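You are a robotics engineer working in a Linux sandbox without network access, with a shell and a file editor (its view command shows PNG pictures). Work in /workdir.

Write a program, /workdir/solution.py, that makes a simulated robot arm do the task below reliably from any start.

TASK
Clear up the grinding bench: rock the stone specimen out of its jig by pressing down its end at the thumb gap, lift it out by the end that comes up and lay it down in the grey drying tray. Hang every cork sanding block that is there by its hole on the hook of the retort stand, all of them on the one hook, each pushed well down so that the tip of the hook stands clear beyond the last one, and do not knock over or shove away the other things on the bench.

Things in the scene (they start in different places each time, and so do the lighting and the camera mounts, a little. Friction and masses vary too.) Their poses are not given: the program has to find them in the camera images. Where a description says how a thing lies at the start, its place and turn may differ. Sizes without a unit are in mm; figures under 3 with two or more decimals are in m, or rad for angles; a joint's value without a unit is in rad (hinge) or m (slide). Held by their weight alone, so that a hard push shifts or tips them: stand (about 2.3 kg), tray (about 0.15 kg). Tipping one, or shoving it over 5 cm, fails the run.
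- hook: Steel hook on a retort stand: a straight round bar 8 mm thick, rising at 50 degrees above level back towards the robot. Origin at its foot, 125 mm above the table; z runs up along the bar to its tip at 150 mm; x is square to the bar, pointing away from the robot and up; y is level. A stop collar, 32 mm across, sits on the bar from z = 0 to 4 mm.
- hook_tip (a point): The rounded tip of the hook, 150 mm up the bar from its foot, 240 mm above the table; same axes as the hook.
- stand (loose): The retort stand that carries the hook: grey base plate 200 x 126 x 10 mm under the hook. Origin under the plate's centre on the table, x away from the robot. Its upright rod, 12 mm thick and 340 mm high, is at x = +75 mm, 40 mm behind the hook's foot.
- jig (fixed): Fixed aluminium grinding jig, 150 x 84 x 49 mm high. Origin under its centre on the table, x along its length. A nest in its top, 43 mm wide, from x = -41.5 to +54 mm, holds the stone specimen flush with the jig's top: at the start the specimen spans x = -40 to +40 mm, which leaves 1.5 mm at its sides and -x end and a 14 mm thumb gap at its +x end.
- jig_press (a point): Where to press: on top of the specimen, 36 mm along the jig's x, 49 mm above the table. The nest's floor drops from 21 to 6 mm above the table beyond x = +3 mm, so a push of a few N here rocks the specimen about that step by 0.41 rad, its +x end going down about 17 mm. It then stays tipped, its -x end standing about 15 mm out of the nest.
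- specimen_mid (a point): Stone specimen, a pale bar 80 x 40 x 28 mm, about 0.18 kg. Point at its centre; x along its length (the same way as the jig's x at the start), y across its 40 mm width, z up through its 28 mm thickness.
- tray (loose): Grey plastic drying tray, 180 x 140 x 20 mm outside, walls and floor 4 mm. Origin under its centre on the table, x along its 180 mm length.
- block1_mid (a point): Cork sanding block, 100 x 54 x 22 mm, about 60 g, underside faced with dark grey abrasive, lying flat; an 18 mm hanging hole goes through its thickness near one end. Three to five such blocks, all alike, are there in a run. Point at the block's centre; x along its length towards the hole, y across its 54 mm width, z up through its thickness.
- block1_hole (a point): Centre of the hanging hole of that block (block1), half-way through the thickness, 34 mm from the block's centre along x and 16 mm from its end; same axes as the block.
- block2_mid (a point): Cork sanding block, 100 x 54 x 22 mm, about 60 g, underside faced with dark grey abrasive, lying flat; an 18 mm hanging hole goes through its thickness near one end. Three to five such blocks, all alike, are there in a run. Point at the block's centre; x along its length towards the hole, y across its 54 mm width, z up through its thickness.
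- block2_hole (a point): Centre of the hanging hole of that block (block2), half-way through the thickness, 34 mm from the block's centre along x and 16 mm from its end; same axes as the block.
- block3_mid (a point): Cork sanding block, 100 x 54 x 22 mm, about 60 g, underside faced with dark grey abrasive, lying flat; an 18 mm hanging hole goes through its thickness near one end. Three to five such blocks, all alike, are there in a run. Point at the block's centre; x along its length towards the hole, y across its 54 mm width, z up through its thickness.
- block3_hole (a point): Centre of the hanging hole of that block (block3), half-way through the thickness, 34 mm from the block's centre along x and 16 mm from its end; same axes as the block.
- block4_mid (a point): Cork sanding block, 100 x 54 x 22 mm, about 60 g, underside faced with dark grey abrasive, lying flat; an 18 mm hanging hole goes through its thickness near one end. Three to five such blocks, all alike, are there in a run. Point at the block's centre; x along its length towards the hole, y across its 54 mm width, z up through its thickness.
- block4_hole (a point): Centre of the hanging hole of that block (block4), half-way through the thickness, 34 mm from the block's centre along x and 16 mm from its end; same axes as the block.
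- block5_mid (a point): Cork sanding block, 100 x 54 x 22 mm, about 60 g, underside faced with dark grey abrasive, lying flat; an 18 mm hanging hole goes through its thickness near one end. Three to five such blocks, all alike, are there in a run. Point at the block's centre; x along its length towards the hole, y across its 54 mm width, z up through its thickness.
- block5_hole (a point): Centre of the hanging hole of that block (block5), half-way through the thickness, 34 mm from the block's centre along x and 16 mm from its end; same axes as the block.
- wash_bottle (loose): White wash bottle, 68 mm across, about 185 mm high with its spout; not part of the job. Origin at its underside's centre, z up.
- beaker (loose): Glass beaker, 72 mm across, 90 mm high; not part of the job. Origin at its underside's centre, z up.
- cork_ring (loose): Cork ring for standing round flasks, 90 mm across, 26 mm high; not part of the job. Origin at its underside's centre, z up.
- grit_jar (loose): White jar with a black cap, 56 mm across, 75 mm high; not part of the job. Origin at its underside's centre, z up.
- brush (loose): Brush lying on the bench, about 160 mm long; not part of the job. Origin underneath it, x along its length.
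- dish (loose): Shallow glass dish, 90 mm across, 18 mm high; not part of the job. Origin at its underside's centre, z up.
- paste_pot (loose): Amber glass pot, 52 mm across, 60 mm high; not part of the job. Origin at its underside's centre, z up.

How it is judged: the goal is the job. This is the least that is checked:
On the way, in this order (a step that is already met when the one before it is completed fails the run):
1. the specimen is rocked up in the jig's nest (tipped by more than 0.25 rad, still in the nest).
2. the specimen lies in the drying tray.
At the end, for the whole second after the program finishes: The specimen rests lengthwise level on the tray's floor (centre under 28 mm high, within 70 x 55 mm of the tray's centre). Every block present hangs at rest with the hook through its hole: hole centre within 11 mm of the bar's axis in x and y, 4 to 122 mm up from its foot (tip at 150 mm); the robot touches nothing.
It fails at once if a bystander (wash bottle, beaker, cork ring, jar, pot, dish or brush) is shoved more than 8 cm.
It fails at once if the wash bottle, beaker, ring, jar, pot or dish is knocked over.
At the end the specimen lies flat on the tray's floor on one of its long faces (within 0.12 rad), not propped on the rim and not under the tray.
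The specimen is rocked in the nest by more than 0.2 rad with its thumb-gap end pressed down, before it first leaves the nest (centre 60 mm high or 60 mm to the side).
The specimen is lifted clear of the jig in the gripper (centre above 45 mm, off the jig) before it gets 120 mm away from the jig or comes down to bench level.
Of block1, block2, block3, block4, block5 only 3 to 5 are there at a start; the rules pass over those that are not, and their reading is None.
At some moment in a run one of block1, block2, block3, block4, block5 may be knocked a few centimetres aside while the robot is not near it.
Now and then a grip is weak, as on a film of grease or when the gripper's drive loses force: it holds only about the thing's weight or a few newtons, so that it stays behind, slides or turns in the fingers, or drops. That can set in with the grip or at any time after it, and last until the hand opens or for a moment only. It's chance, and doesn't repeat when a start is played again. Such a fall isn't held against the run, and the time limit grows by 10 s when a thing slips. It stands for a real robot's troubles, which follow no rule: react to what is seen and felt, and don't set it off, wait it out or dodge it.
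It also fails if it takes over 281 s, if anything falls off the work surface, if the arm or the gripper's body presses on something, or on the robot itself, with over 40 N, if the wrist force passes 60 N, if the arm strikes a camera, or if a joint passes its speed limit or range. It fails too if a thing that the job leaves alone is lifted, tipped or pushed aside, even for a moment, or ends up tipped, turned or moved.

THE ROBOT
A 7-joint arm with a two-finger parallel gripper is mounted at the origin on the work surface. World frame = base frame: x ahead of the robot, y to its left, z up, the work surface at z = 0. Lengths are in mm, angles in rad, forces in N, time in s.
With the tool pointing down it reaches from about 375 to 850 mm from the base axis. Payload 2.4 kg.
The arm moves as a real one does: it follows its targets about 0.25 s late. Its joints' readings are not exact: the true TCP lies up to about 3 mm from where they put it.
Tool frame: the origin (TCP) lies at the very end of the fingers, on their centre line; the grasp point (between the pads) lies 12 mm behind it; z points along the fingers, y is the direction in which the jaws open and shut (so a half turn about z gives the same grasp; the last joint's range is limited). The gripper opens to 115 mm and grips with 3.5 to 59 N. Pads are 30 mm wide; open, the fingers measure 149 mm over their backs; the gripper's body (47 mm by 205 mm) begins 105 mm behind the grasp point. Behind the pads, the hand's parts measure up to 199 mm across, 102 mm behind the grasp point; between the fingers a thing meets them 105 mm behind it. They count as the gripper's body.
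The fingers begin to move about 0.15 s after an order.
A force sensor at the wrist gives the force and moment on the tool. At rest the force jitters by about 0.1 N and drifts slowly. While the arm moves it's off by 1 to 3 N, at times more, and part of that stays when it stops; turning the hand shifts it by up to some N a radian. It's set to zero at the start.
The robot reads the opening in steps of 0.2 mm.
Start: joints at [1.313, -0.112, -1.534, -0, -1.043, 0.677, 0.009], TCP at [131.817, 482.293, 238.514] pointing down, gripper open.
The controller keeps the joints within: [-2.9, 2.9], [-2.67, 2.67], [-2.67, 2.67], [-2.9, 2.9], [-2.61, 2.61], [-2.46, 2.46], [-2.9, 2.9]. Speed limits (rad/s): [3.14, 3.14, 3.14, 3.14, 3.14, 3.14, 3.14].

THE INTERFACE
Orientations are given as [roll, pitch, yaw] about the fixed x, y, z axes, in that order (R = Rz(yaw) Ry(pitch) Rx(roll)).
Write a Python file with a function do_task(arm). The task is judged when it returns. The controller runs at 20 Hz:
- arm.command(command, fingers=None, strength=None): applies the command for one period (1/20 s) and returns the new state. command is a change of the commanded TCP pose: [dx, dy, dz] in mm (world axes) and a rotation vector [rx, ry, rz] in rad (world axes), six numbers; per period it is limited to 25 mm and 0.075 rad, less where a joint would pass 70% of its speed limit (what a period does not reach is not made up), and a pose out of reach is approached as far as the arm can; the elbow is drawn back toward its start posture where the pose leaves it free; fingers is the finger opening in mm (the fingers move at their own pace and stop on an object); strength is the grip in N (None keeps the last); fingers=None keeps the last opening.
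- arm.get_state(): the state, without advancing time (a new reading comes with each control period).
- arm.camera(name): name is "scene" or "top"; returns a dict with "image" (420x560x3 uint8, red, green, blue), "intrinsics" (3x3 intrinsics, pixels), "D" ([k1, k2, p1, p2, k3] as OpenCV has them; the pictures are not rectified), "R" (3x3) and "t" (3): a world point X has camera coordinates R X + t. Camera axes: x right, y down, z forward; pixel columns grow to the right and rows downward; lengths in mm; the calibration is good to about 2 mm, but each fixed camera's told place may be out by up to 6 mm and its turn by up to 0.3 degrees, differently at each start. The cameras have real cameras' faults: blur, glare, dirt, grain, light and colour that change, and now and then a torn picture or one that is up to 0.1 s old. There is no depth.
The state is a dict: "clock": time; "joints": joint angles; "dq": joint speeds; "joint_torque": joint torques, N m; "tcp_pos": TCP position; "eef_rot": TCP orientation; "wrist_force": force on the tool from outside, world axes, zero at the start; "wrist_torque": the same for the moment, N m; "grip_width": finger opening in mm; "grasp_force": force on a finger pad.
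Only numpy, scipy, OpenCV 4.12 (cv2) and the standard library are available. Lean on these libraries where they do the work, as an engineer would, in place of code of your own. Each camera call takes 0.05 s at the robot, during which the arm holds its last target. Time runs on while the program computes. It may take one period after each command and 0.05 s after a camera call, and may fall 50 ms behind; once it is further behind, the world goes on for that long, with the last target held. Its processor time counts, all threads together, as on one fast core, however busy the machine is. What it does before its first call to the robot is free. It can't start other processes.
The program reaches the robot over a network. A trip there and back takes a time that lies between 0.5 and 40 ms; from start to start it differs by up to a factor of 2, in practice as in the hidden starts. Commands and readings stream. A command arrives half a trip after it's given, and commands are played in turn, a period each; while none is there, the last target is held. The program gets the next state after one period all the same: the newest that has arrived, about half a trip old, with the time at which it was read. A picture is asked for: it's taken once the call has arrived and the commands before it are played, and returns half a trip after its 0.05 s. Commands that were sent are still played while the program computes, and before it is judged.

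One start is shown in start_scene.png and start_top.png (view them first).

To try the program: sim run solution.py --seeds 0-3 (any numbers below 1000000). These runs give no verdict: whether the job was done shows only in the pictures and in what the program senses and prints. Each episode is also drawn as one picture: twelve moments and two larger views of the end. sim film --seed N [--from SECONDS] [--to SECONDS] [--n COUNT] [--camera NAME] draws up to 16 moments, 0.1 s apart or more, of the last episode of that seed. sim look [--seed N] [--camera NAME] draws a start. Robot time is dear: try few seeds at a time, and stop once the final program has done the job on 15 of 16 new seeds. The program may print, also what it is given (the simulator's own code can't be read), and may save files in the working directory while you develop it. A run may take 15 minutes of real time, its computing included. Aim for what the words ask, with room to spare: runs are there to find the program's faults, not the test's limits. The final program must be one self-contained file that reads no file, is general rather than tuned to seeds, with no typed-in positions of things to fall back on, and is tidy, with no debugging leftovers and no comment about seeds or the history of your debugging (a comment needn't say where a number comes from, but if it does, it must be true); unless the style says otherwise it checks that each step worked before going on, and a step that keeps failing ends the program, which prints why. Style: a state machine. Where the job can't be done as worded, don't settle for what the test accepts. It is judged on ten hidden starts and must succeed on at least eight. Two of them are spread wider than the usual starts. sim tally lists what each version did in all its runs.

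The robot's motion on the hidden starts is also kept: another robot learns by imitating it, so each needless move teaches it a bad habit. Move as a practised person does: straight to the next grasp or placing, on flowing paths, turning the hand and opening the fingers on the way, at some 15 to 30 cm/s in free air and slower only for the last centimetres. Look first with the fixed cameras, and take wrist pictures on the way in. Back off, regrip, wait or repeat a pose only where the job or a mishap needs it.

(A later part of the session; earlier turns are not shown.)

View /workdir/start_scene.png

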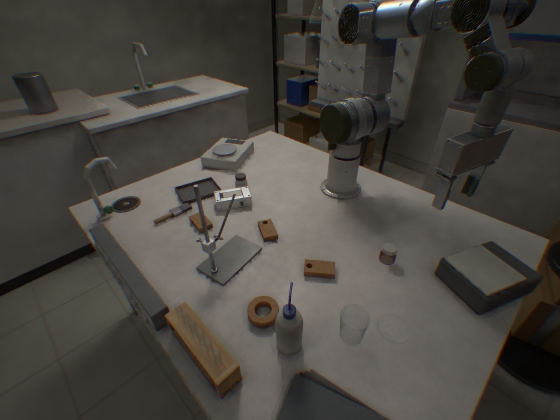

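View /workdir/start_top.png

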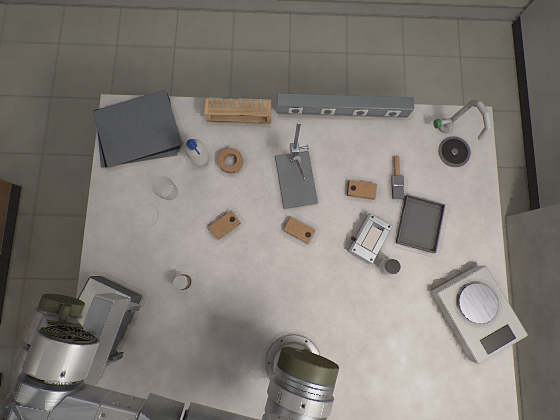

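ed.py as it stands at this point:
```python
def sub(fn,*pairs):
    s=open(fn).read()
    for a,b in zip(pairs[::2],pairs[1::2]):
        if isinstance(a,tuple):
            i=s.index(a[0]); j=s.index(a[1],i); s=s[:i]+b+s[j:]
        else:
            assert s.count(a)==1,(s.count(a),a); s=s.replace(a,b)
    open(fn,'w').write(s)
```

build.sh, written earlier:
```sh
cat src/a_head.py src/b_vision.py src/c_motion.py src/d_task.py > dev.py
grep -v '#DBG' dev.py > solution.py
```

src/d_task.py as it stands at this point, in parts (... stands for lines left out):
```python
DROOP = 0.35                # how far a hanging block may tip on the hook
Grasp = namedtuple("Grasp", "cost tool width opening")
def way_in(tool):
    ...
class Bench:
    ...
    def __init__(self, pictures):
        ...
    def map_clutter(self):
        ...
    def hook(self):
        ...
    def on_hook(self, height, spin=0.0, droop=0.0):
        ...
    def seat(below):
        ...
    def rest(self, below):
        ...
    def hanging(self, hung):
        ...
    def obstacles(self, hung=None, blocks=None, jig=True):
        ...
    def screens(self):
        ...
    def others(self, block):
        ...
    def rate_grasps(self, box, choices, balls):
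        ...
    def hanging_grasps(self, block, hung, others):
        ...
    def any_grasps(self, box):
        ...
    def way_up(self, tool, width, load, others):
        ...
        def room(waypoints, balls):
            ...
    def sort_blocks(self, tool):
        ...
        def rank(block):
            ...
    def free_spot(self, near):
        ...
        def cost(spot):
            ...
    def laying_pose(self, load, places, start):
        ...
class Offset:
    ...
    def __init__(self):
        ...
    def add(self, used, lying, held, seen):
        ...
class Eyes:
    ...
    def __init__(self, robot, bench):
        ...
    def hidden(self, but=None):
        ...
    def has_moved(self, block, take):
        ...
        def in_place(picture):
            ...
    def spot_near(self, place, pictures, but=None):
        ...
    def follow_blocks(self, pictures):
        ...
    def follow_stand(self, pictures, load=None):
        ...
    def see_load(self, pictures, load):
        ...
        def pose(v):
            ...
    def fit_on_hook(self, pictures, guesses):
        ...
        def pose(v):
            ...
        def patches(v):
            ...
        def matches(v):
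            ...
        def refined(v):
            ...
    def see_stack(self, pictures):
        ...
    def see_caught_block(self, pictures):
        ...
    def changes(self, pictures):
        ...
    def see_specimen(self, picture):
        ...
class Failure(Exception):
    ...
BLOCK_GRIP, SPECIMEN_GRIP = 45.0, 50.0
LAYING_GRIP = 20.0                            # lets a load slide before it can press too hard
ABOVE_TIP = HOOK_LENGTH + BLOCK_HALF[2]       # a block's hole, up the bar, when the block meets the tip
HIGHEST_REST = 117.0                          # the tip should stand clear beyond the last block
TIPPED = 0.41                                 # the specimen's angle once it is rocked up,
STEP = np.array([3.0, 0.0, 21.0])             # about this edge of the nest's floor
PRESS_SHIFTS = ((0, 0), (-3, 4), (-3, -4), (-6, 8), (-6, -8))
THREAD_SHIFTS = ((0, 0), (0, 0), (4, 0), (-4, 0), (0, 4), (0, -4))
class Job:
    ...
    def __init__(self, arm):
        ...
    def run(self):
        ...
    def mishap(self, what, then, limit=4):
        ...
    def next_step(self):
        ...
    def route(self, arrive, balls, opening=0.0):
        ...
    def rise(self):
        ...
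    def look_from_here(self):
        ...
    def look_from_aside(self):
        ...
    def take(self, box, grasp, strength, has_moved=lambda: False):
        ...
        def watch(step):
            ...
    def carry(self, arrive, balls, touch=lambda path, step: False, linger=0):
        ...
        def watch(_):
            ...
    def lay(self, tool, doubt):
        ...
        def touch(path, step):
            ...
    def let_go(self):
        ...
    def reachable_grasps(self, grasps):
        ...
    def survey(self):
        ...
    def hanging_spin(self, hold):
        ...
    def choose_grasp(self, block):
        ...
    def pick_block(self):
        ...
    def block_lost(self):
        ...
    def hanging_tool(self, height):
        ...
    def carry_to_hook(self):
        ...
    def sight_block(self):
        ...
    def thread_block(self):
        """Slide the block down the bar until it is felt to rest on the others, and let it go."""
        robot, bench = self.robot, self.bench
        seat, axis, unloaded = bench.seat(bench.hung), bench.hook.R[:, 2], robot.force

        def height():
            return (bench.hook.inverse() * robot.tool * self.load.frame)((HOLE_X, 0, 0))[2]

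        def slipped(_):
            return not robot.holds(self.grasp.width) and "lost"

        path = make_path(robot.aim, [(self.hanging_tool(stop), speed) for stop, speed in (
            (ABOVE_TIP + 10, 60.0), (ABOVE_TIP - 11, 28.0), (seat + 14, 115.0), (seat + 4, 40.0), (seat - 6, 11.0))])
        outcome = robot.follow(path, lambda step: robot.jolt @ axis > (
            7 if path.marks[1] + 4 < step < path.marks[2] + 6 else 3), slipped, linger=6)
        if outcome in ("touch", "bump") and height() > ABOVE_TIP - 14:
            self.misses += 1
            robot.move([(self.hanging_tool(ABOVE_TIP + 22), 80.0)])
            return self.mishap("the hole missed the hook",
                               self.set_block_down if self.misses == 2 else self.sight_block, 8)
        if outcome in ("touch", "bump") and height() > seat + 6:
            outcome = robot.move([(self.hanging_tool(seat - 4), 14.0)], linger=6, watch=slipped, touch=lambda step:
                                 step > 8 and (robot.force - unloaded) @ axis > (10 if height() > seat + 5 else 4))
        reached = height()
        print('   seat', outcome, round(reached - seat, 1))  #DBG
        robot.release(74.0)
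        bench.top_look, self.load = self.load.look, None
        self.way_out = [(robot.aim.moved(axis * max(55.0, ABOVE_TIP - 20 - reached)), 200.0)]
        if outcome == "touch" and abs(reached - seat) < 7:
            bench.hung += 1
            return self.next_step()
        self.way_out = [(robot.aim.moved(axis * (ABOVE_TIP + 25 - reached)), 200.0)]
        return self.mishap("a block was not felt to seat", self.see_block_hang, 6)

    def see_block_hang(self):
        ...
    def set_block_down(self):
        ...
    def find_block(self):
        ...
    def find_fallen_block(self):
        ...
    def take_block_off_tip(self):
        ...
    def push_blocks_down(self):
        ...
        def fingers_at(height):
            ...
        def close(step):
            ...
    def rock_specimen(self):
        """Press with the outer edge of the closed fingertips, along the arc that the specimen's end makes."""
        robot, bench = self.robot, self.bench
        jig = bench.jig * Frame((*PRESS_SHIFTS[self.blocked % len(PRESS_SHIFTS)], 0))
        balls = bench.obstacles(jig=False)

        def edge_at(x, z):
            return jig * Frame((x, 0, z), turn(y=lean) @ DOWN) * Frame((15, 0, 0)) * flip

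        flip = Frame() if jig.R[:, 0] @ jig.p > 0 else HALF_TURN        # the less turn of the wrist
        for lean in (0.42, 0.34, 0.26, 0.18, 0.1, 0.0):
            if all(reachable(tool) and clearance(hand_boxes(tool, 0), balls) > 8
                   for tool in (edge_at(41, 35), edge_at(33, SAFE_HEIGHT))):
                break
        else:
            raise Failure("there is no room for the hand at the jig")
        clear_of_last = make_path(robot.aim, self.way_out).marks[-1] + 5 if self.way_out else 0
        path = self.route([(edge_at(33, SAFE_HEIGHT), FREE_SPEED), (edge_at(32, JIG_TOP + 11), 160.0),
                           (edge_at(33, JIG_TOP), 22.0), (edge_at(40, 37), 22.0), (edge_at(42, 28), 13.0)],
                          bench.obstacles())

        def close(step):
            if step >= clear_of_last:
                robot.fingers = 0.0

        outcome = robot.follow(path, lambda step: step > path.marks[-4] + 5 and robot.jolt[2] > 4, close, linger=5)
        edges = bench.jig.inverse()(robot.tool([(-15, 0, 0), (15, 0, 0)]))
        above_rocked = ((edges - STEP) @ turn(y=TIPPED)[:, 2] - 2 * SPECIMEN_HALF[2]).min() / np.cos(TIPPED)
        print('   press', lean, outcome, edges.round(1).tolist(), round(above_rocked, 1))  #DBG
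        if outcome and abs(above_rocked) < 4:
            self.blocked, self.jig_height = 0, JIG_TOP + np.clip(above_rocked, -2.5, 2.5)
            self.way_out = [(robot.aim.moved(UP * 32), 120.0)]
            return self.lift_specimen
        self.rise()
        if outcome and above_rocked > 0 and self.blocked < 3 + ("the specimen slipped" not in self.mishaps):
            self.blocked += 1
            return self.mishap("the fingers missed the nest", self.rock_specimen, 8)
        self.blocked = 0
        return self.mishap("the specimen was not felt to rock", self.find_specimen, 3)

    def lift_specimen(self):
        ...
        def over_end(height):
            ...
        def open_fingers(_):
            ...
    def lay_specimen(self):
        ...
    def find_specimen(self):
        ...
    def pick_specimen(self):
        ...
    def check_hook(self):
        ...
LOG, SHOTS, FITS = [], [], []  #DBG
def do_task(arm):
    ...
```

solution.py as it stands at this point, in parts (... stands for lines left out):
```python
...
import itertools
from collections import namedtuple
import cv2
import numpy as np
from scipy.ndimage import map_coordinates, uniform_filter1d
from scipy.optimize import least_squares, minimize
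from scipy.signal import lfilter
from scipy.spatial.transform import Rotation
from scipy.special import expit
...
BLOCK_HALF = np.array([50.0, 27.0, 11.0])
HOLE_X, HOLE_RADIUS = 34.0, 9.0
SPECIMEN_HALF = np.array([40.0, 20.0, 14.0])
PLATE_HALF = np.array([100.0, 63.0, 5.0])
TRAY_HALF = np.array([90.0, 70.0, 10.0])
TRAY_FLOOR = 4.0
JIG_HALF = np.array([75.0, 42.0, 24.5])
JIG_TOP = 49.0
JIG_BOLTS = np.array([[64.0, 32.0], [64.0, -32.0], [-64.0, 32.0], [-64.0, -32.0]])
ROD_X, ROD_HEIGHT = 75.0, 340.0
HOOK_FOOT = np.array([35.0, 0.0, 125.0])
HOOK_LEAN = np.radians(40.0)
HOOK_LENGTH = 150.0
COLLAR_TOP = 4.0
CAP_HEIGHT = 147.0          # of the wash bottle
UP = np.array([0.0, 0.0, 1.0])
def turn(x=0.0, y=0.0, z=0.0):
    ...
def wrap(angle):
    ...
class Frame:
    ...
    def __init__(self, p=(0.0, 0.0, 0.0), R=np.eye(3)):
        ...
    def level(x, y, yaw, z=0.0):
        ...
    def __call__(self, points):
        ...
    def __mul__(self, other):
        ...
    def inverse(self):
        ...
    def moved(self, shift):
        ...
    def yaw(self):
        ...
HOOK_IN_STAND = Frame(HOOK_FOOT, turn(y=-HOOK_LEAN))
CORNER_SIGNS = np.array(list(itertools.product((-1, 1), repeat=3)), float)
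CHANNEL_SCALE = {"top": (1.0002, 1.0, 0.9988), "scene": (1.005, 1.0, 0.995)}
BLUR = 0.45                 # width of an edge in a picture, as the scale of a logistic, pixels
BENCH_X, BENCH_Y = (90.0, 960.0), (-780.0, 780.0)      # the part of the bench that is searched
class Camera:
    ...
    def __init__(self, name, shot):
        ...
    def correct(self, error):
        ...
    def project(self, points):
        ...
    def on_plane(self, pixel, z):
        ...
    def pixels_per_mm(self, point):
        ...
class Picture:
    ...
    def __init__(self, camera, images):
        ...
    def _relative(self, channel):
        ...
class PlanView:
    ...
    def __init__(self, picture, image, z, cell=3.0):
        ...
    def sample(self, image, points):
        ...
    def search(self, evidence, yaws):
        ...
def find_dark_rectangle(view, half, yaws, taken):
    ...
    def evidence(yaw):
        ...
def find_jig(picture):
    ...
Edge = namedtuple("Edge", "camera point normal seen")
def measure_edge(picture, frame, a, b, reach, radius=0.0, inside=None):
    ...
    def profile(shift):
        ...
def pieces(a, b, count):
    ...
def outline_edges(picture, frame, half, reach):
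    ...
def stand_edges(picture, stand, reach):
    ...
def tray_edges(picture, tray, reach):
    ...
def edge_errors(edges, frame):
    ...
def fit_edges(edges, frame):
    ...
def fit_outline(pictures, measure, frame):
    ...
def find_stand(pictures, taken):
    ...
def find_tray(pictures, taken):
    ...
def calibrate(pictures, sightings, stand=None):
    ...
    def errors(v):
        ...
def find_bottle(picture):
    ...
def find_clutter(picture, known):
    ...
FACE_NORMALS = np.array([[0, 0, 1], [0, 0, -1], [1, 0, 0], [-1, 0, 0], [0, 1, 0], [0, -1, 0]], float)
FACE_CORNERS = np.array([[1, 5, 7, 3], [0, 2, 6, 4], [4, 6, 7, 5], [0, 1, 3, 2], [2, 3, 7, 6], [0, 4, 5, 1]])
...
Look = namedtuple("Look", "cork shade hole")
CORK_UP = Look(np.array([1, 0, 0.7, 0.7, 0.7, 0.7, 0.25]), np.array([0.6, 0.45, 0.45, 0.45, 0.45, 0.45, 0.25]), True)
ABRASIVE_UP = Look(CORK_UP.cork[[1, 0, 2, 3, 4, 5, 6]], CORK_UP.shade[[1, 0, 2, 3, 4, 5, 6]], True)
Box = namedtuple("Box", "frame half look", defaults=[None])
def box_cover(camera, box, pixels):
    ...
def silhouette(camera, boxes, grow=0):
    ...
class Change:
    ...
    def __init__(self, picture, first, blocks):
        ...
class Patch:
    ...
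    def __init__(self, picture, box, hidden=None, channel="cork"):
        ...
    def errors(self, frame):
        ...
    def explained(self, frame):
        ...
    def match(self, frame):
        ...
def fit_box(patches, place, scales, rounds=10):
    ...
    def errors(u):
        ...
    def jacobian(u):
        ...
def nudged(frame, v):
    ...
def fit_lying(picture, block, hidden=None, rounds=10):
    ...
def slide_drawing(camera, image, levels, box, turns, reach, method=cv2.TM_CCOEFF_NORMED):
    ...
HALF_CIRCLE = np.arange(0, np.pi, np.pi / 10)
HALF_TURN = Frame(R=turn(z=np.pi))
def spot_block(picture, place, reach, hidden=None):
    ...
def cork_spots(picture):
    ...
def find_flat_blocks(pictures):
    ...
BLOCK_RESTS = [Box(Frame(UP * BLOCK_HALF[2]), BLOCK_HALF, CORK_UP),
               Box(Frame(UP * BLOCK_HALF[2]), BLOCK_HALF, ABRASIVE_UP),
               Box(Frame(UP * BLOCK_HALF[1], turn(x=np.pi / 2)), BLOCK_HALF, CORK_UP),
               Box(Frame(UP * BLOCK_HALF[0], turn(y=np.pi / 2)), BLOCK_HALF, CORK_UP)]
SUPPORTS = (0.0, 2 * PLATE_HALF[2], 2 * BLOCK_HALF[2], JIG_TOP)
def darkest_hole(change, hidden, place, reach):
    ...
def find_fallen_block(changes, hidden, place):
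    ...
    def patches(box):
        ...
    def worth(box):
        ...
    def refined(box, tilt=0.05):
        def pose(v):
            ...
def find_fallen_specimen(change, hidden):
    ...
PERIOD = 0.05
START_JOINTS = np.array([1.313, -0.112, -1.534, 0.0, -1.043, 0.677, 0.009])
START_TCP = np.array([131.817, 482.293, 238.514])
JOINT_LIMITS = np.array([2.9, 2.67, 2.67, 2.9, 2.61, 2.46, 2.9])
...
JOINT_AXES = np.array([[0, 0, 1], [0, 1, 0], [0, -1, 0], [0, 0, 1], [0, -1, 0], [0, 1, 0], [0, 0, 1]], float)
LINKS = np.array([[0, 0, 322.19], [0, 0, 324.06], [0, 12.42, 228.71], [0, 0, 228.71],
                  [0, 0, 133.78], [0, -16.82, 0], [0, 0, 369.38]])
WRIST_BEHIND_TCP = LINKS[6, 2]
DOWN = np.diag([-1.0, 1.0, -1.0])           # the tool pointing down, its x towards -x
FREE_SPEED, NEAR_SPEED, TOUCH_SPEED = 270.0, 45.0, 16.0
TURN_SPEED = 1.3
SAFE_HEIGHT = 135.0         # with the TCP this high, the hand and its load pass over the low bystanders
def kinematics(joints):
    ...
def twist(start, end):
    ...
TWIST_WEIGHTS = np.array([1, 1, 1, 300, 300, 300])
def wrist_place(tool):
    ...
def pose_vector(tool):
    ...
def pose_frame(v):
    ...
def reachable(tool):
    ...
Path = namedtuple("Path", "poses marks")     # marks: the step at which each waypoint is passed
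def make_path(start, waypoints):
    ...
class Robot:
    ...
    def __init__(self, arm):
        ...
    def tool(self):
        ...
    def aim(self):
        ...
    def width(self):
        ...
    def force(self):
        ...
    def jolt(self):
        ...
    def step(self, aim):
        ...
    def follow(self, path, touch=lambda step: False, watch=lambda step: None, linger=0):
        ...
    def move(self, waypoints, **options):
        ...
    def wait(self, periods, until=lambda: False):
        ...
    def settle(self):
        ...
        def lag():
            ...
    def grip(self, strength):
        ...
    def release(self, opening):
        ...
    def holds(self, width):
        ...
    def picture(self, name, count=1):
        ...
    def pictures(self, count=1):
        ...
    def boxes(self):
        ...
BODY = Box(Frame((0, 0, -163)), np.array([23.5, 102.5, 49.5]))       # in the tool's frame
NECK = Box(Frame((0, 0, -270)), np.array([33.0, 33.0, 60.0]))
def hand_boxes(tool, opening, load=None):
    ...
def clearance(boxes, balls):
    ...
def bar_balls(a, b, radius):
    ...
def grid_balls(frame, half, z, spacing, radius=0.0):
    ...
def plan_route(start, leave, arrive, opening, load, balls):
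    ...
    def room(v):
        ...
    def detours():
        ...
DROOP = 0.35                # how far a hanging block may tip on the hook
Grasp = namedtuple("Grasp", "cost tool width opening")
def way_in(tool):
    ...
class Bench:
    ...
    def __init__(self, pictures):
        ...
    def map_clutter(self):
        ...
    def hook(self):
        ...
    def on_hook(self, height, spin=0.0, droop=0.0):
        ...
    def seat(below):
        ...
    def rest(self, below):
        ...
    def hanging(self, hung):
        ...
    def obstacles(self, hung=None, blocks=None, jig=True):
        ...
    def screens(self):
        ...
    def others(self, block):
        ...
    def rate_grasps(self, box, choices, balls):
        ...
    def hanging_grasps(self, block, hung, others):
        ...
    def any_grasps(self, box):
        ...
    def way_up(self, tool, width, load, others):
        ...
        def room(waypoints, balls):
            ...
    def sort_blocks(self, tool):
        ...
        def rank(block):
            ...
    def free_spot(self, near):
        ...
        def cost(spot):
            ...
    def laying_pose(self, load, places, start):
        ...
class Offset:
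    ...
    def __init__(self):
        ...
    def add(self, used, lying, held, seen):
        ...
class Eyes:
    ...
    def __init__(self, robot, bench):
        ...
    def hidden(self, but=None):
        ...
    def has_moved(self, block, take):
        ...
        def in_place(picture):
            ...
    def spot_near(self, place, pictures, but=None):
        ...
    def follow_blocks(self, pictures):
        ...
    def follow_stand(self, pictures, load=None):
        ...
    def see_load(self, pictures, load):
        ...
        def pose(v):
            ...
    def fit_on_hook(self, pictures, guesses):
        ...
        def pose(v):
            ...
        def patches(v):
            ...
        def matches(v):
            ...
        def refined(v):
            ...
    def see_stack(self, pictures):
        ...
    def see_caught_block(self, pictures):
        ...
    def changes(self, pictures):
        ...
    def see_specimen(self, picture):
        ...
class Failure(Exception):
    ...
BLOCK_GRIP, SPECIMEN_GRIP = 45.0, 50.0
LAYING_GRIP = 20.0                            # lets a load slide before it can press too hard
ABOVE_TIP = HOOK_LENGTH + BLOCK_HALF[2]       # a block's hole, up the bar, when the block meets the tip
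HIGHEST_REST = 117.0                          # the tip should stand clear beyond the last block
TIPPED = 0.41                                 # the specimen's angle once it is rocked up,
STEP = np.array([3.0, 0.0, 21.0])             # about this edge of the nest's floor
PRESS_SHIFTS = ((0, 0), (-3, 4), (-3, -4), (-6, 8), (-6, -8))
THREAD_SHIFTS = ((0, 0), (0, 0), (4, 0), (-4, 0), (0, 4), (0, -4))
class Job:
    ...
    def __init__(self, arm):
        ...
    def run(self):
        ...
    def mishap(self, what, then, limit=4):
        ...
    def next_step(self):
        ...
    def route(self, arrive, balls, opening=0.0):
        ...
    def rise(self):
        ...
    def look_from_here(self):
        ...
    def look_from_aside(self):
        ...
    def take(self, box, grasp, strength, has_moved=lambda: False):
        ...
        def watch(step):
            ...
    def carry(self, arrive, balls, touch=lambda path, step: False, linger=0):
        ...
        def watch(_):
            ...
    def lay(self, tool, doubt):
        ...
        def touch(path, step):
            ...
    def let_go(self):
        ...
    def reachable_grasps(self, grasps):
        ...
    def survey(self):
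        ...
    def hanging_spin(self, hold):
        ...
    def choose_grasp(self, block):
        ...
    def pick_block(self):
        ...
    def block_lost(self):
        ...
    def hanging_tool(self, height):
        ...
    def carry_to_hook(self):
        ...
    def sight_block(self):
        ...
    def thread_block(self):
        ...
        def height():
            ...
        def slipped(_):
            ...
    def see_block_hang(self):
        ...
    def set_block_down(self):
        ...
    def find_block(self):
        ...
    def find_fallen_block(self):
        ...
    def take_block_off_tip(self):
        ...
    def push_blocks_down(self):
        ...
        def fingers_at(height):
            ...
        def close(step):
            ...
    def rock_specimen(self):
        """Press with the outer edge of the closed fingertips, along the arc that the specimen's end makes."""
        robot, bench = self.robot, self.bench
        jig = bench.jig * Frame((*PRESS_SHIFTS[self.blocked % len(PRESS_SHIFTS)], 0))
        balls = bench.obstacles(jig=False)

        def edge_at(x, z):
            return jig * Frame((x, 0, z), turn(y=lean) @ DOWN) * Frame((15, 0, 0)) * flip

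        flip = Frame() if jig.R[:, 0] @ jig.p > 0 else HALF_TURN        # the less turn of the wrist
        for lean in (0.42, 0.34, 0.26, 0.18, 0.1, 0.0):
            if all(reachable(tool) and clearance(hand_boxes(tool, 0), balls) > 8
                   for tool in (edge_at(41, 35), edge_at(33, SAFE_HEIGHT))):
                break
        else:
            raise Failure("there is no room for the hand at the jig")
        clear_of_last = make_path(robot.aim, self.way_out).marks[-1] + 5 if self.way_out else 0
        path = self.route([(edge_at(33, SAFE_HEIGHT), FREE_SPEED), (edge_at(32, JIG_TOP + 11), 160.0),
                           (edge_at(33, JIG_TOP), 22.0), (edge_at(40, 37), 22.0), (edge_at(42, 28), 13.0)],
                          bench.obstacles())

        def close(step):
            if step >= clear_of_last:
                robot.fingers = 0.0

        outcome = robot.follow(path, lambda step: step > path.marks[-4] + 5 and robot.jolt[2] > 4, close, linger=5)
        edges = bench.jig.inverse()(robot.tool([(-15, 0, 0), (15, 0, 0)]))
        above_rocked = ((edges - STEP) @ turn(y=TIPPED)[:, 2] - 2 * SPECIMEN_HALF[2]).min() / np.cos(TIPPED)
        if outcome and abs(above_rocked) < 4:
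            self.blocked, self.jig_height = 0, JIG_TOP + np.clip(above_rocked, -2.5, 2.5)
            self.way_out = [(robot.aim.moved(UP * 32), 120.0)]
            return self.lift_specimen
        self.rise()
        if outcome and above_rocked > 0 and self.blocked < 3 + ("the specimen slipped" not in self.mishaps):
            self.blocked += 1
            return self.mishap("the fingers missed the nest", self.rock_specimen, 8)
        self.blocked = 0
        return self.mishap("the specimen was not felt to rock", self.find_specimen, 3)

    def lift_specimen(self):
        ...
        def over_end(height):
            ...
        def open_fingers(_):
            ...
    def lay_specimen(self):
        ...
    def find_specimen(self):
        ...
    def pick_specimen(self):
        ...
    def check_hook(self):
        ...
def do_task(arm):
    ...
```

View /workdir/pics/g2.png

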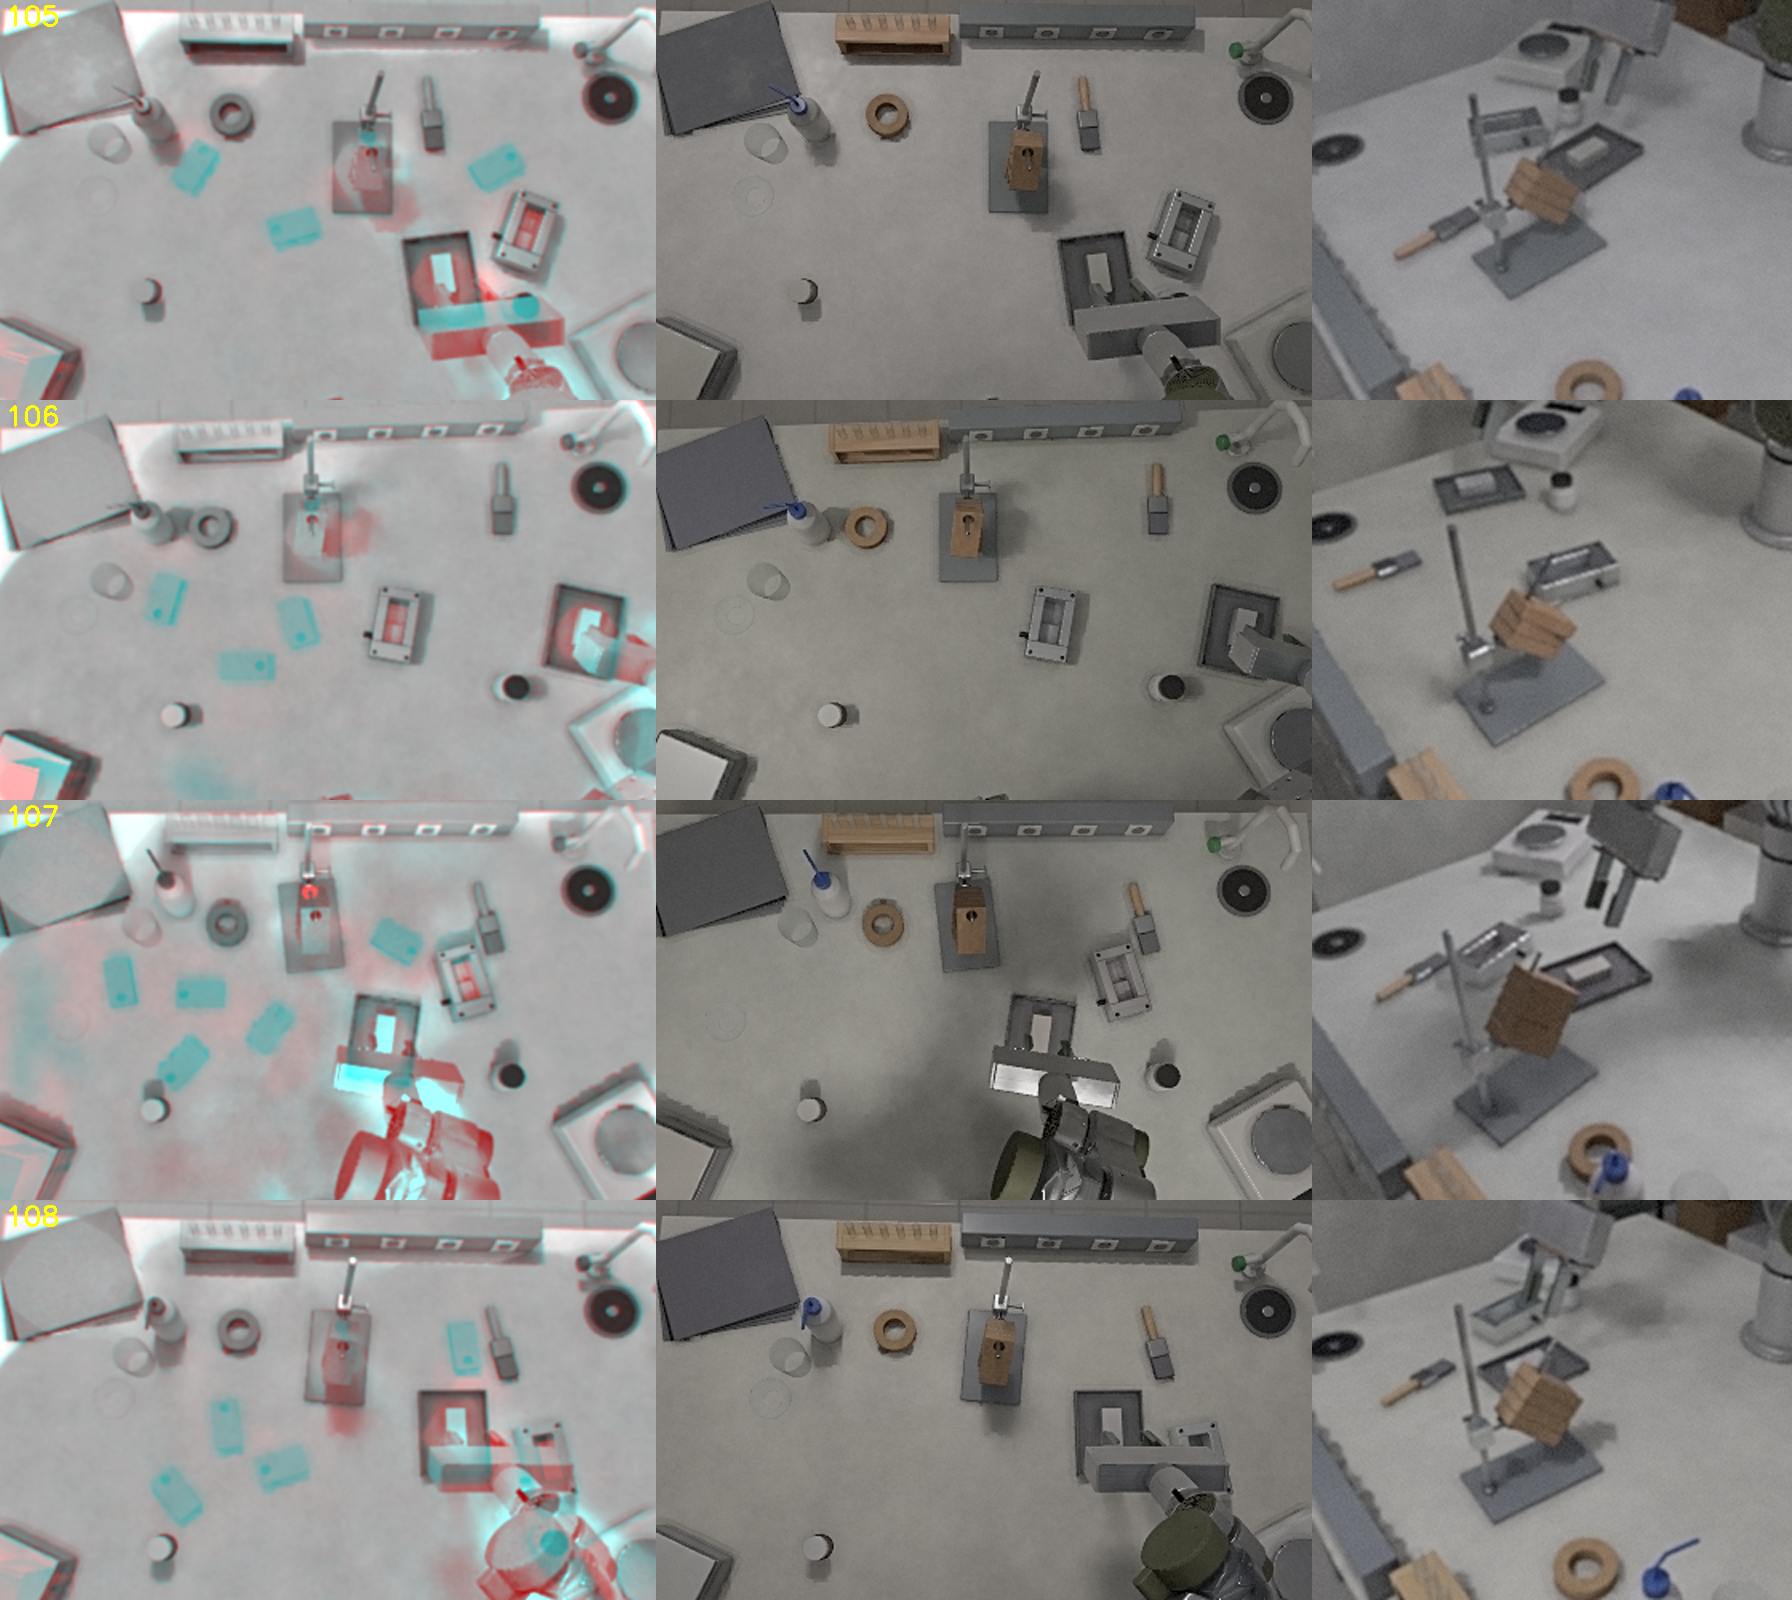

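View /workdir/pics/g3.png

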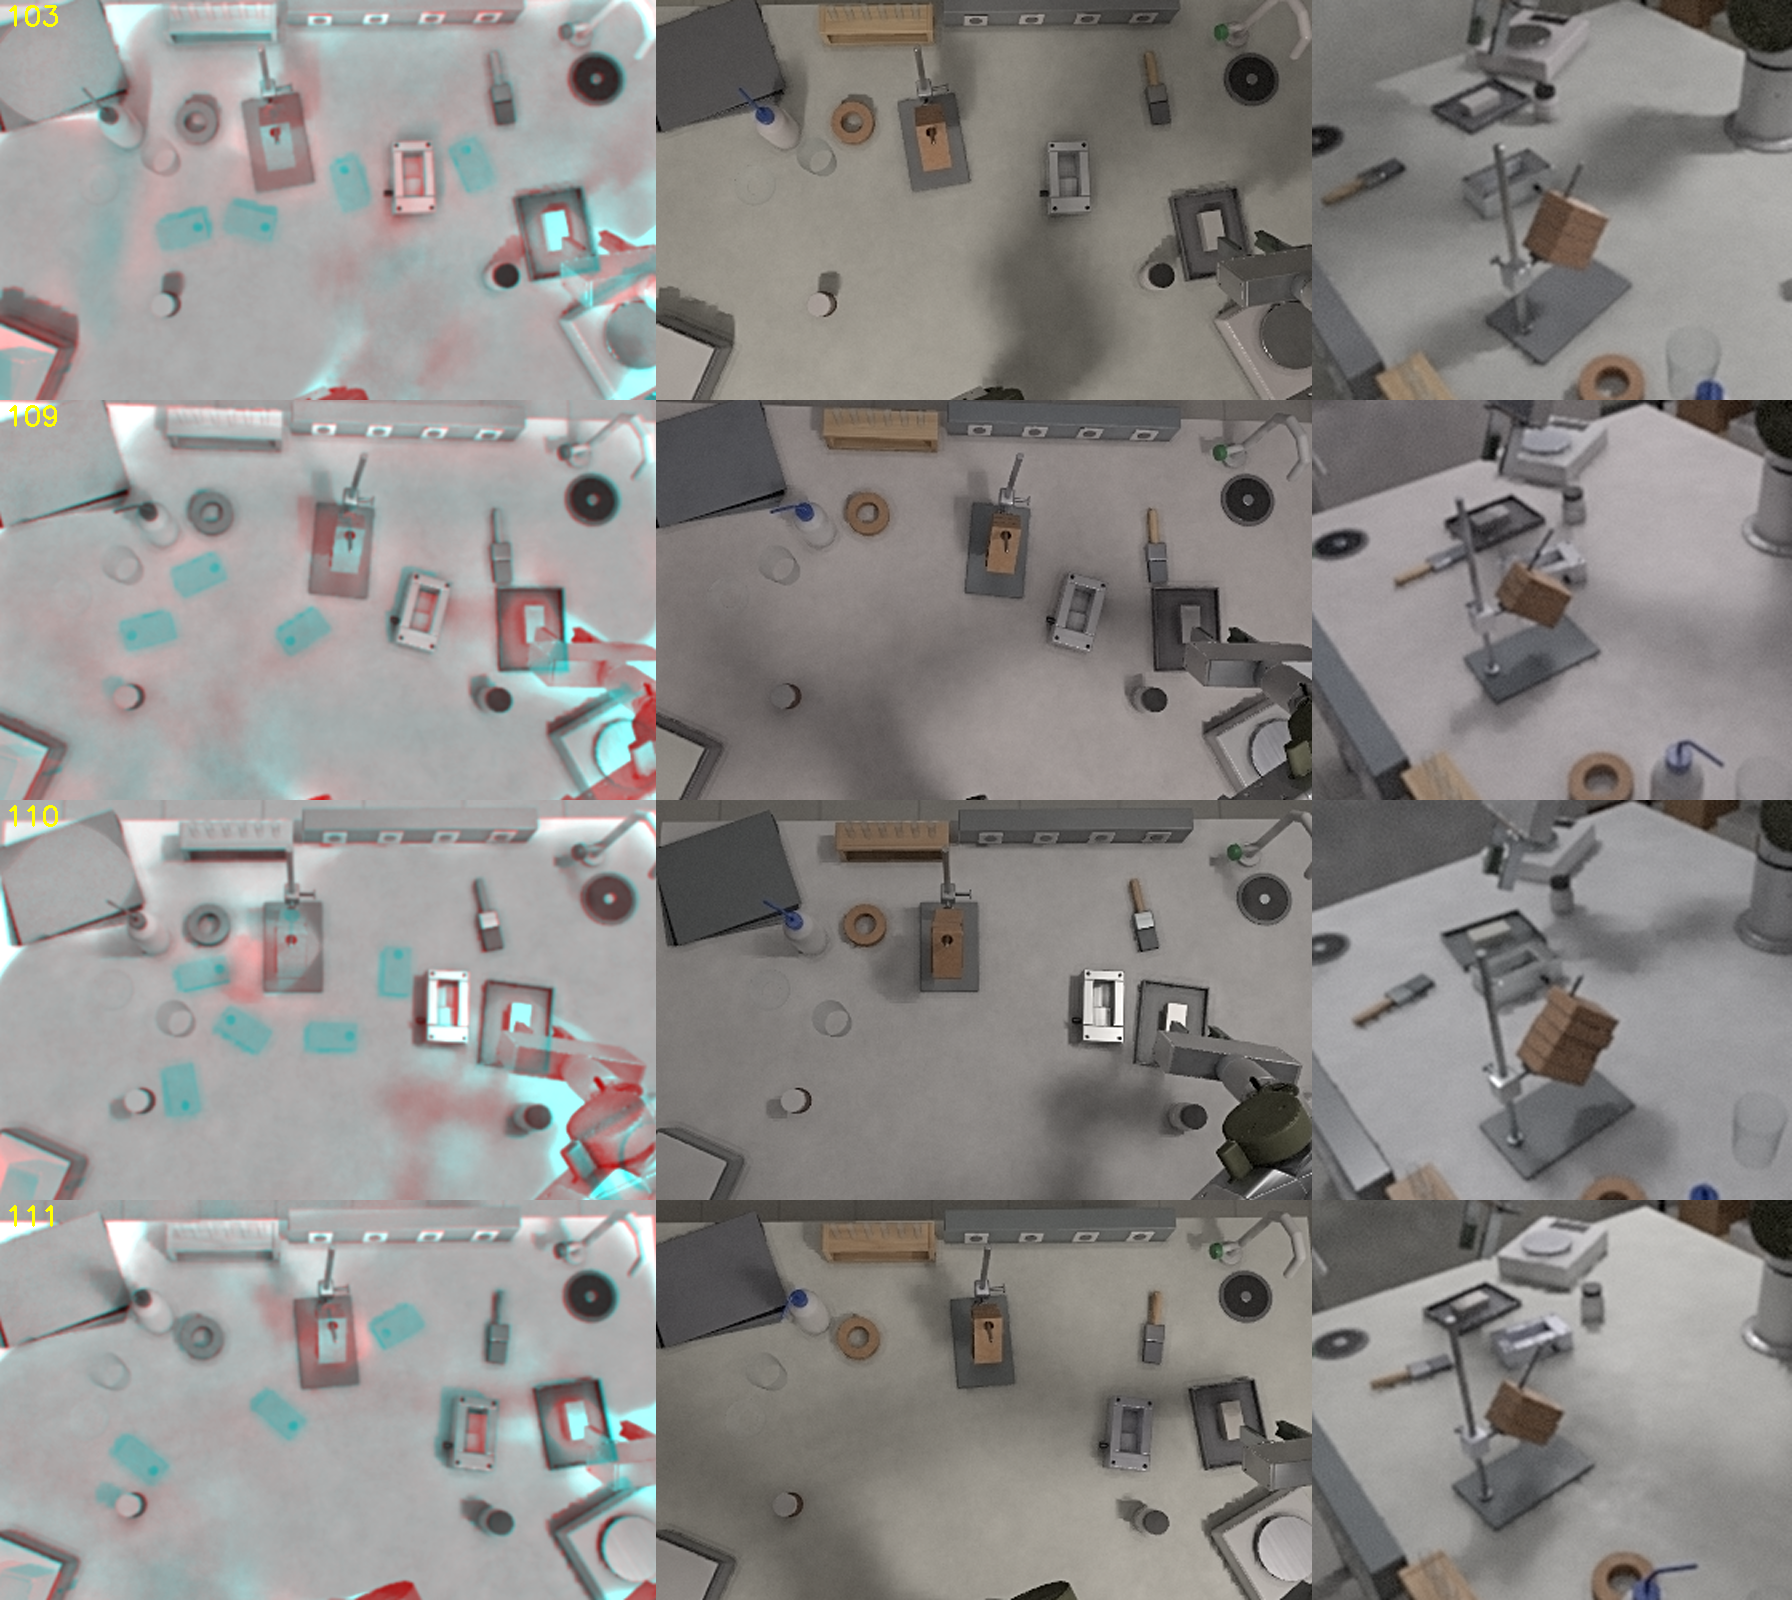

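```bash
cd /workdir && python3 - <<'E'
from ed import sub
sub('src/d_task.py',
('        outcome = robot.follow(path, lambda step: step > path.marks[-4] + 5','        print(\'   press'),
'''        def to_go():
            """How far the fingertips are above the top of the fully rocked specimen."""
            edges = bench.jig.inverse()(robot.tool([(-15, 0, 0), (15, 0, 0)]))
            return ((edges - STEP) @ turn(y=TIPPED)[:, 2] - 2 * SPECIMEN_HALF[2]).min() / np.cos(TIPPED)

        def stopped(step):
            return step > path.marks[-4] + 5 and robot.jolt[2] > (4 if to_go() < 2 else 9)     # rocking takes a few N

        outcome = robot.follow(path, stopped, close, linger=5)
        above_rocked = to_go()
''',
'outcome, edges.round(1).tolist(), round','outcome, round',
'abs(above_rocked) < 4:','abs(above_rocked) < 5:')
E
sh build.sh; awk 'length>120' solution.py; sed -n '/def rock_specimen/,/def lift_specimen/p' solution.py | tail -32; md5sum solution.py
for s in 200-203 204-207; do sim run solution.py --seeds $s | tee fin_$s.txt | grep -vE "s  (carry_to_hook|sight_block|thread_block|survey|pick_block|lift_specimen|check_hook)$|printed|drawn" | sed 's/(forces smoothed.*limit)//'; done
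```

```text
            raise Failure("there is no room for the hand at the jig")
        clear_of_last = make_path(robot.aim, self.way_out).marks[-1] + 5 if self.way_out else 0
        path = self.route([(edge_at(33, SAFE_HEIGHT), FREE_SPEED), (edge_at(32, JIG_TOP + 11), 160.0),
                           (edge_at(33, JIG_TOP), 22.0), (edge_at(40, 37), 22.0), (edge_at(42, 28), 13.0)],
                          bench.obstacles())

        def close(step):
            if step >= clear_of_last:
                robot.fingers = 0.0

        def to_go():
            """How far the fingertips are above the top of the fully rocked specimen."""
            edges = bench.jig.inverse()(robot.tool([(-15, 0, 0), (15, 0, 0)]))
            return ((edges - STEP) @ turn(y=TIPPED)[:, 2] - 2 * SPECIMEN_HALF[2]).min() / np.cos(TIPPED)

        def stopped(step):
            return step > path.marks[-4] + 5 and robot.jolt[2] > (4 if to_go() < 2 else 9)     # rocking takes a few N

        outcome = robot.follow(path, stopped, close, linger=5)
        above_rocked = to_go()
        if outcome and abs(above_rocked) < 5:
            self.blocked, self.jig_height = 0, JIG_TOP + np.clip(above_rocked, -2.5, 2.5)
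            self.way_out = [(robot.aim.moved(UP * 32), 120.0)]
            return self.lift_specimen
        self.rise()
        if outcome and above_rocked > 0 and self.blocked < 3 + ("the specimen slipped" not in self.mishaps):
            self.blocked += 1
            return self.mishap("the fingers missed the nest", self.rock_specimen, 8)
        self.blocked = 0
        return self.mishap("the specimen was not felt to rock", self.find_specimen, 3)

    def lift_specimen(self):
d47e47eb266e055a99410b359798bbdd  solution.py
seed 200: ran (59.11 s, 1.23 s of it while the program computed)
  peaks : {'wrist_N': 8.29, 'joint_speed': 0.65}
              4 blocks
              the grip gave way
      45.5 s  rock_specimen
      51.8 s  lay_specimen
    Done: 4 blocks hang on the hook, the last 83 mm up; the specimen is in the tray.
seed 201: ran (74.39 s, 1.49 s of it while the program computed)
  peaks : {'wrist_N': 11.33, 'joint_speed': 0.56}
              5 blocks
              the grip gave way
              the grip gave way
      47.6 s  set_block_down
              a block has been laid down for a new grasp
      50.8 s  find_block
      61.4 s  rock_specimen
      67.5 s  lay_specimen
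    Done: 5 blocks hang on the hook, the last 104 mm up; the specimen is in the tray.
seed 202: ran (67.95 s, 1.14 s of it while the program computed)
  peaks : {'wrist_N': 9.66, 'joint_speed': 0.67}
              5 blocks
      54.4 s  rock_specimen
      60.9 s  lay_specimen
    Done: 5 blocks hang on the hook, the last 104 mm up; the specimen is in the tray.
seed 203: ran (47.4 s, 1.13 s of it while the program computed)
  peaks : {'wrist_N': 9.43, 'joint_speed': 0.4}
              3 blocks
      32.8 s  rock_specimen
      39.2 s  lay_specimen
              the grip gave way
      40.2 s  lay_specimen
    Done: 3 blocks hang on the hook, the last 60 mm up; the specimen is in the tray.
4 run
seed 204: ran (75.77 s, 1.52 s of it while the program computed)
  peaks : {'wrist_N': 10.39, 'joint_speed': 0.49}
              5 blocks
      48.4 s  set_block_down
              a block has been laid down for a new grasp
      52.7 s  find_block
      62.7 s  rock_specimen
      68.6 s  lay_specimen
    Done: 5 blocks hang on the hook, the last 105 mm up; the specimen is in the tray.
seed 205: ran (46.2 s, 0.9 s of it while the program computed)
  peaks : {'wrist_N': 10.8, 'joint_speed': 0.5}
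              3 blocks
      32.8 s  rock_specimen
      38.9 s  lay_specimen
    Done: 3 blocks hang on the hook, the last 59 mm up; the specimen is in the tray.
seed 206: ran (66.02 s, 5.33 s of it while the program computed)
  peaks : {'wrist_N': 6.63, 'joint_speed': 0.4}
              5 blocks
              a block has moved
      34.4 s  find_block
      35.0 s  find_fallen_block
              a block has moved
      41.9 s  find_block
      42.5 s  find_fallen_block
              a block has moved
      49.4 s  find_block
      50.1 s  find_fallen_block
              a block has moved
      57.0 s  find_block
      57.6 s  find_fallen_block
    Stopped: a block has moved, 5 times.
seed 207: ran (48.78 s, 0.92 s of it while the program computed)
  peaks : {'wrist_N': 8.04, 'joint_speed': 0.57}
              3 blocks
              the grip gave way
              the grip gave way
      34.1 s  rock_specimen
      41.4 s  lay_specimen
    Done: 3 blocks hang on the hook, the last 61 mm up; the specimen is in the tray.
4 run
```

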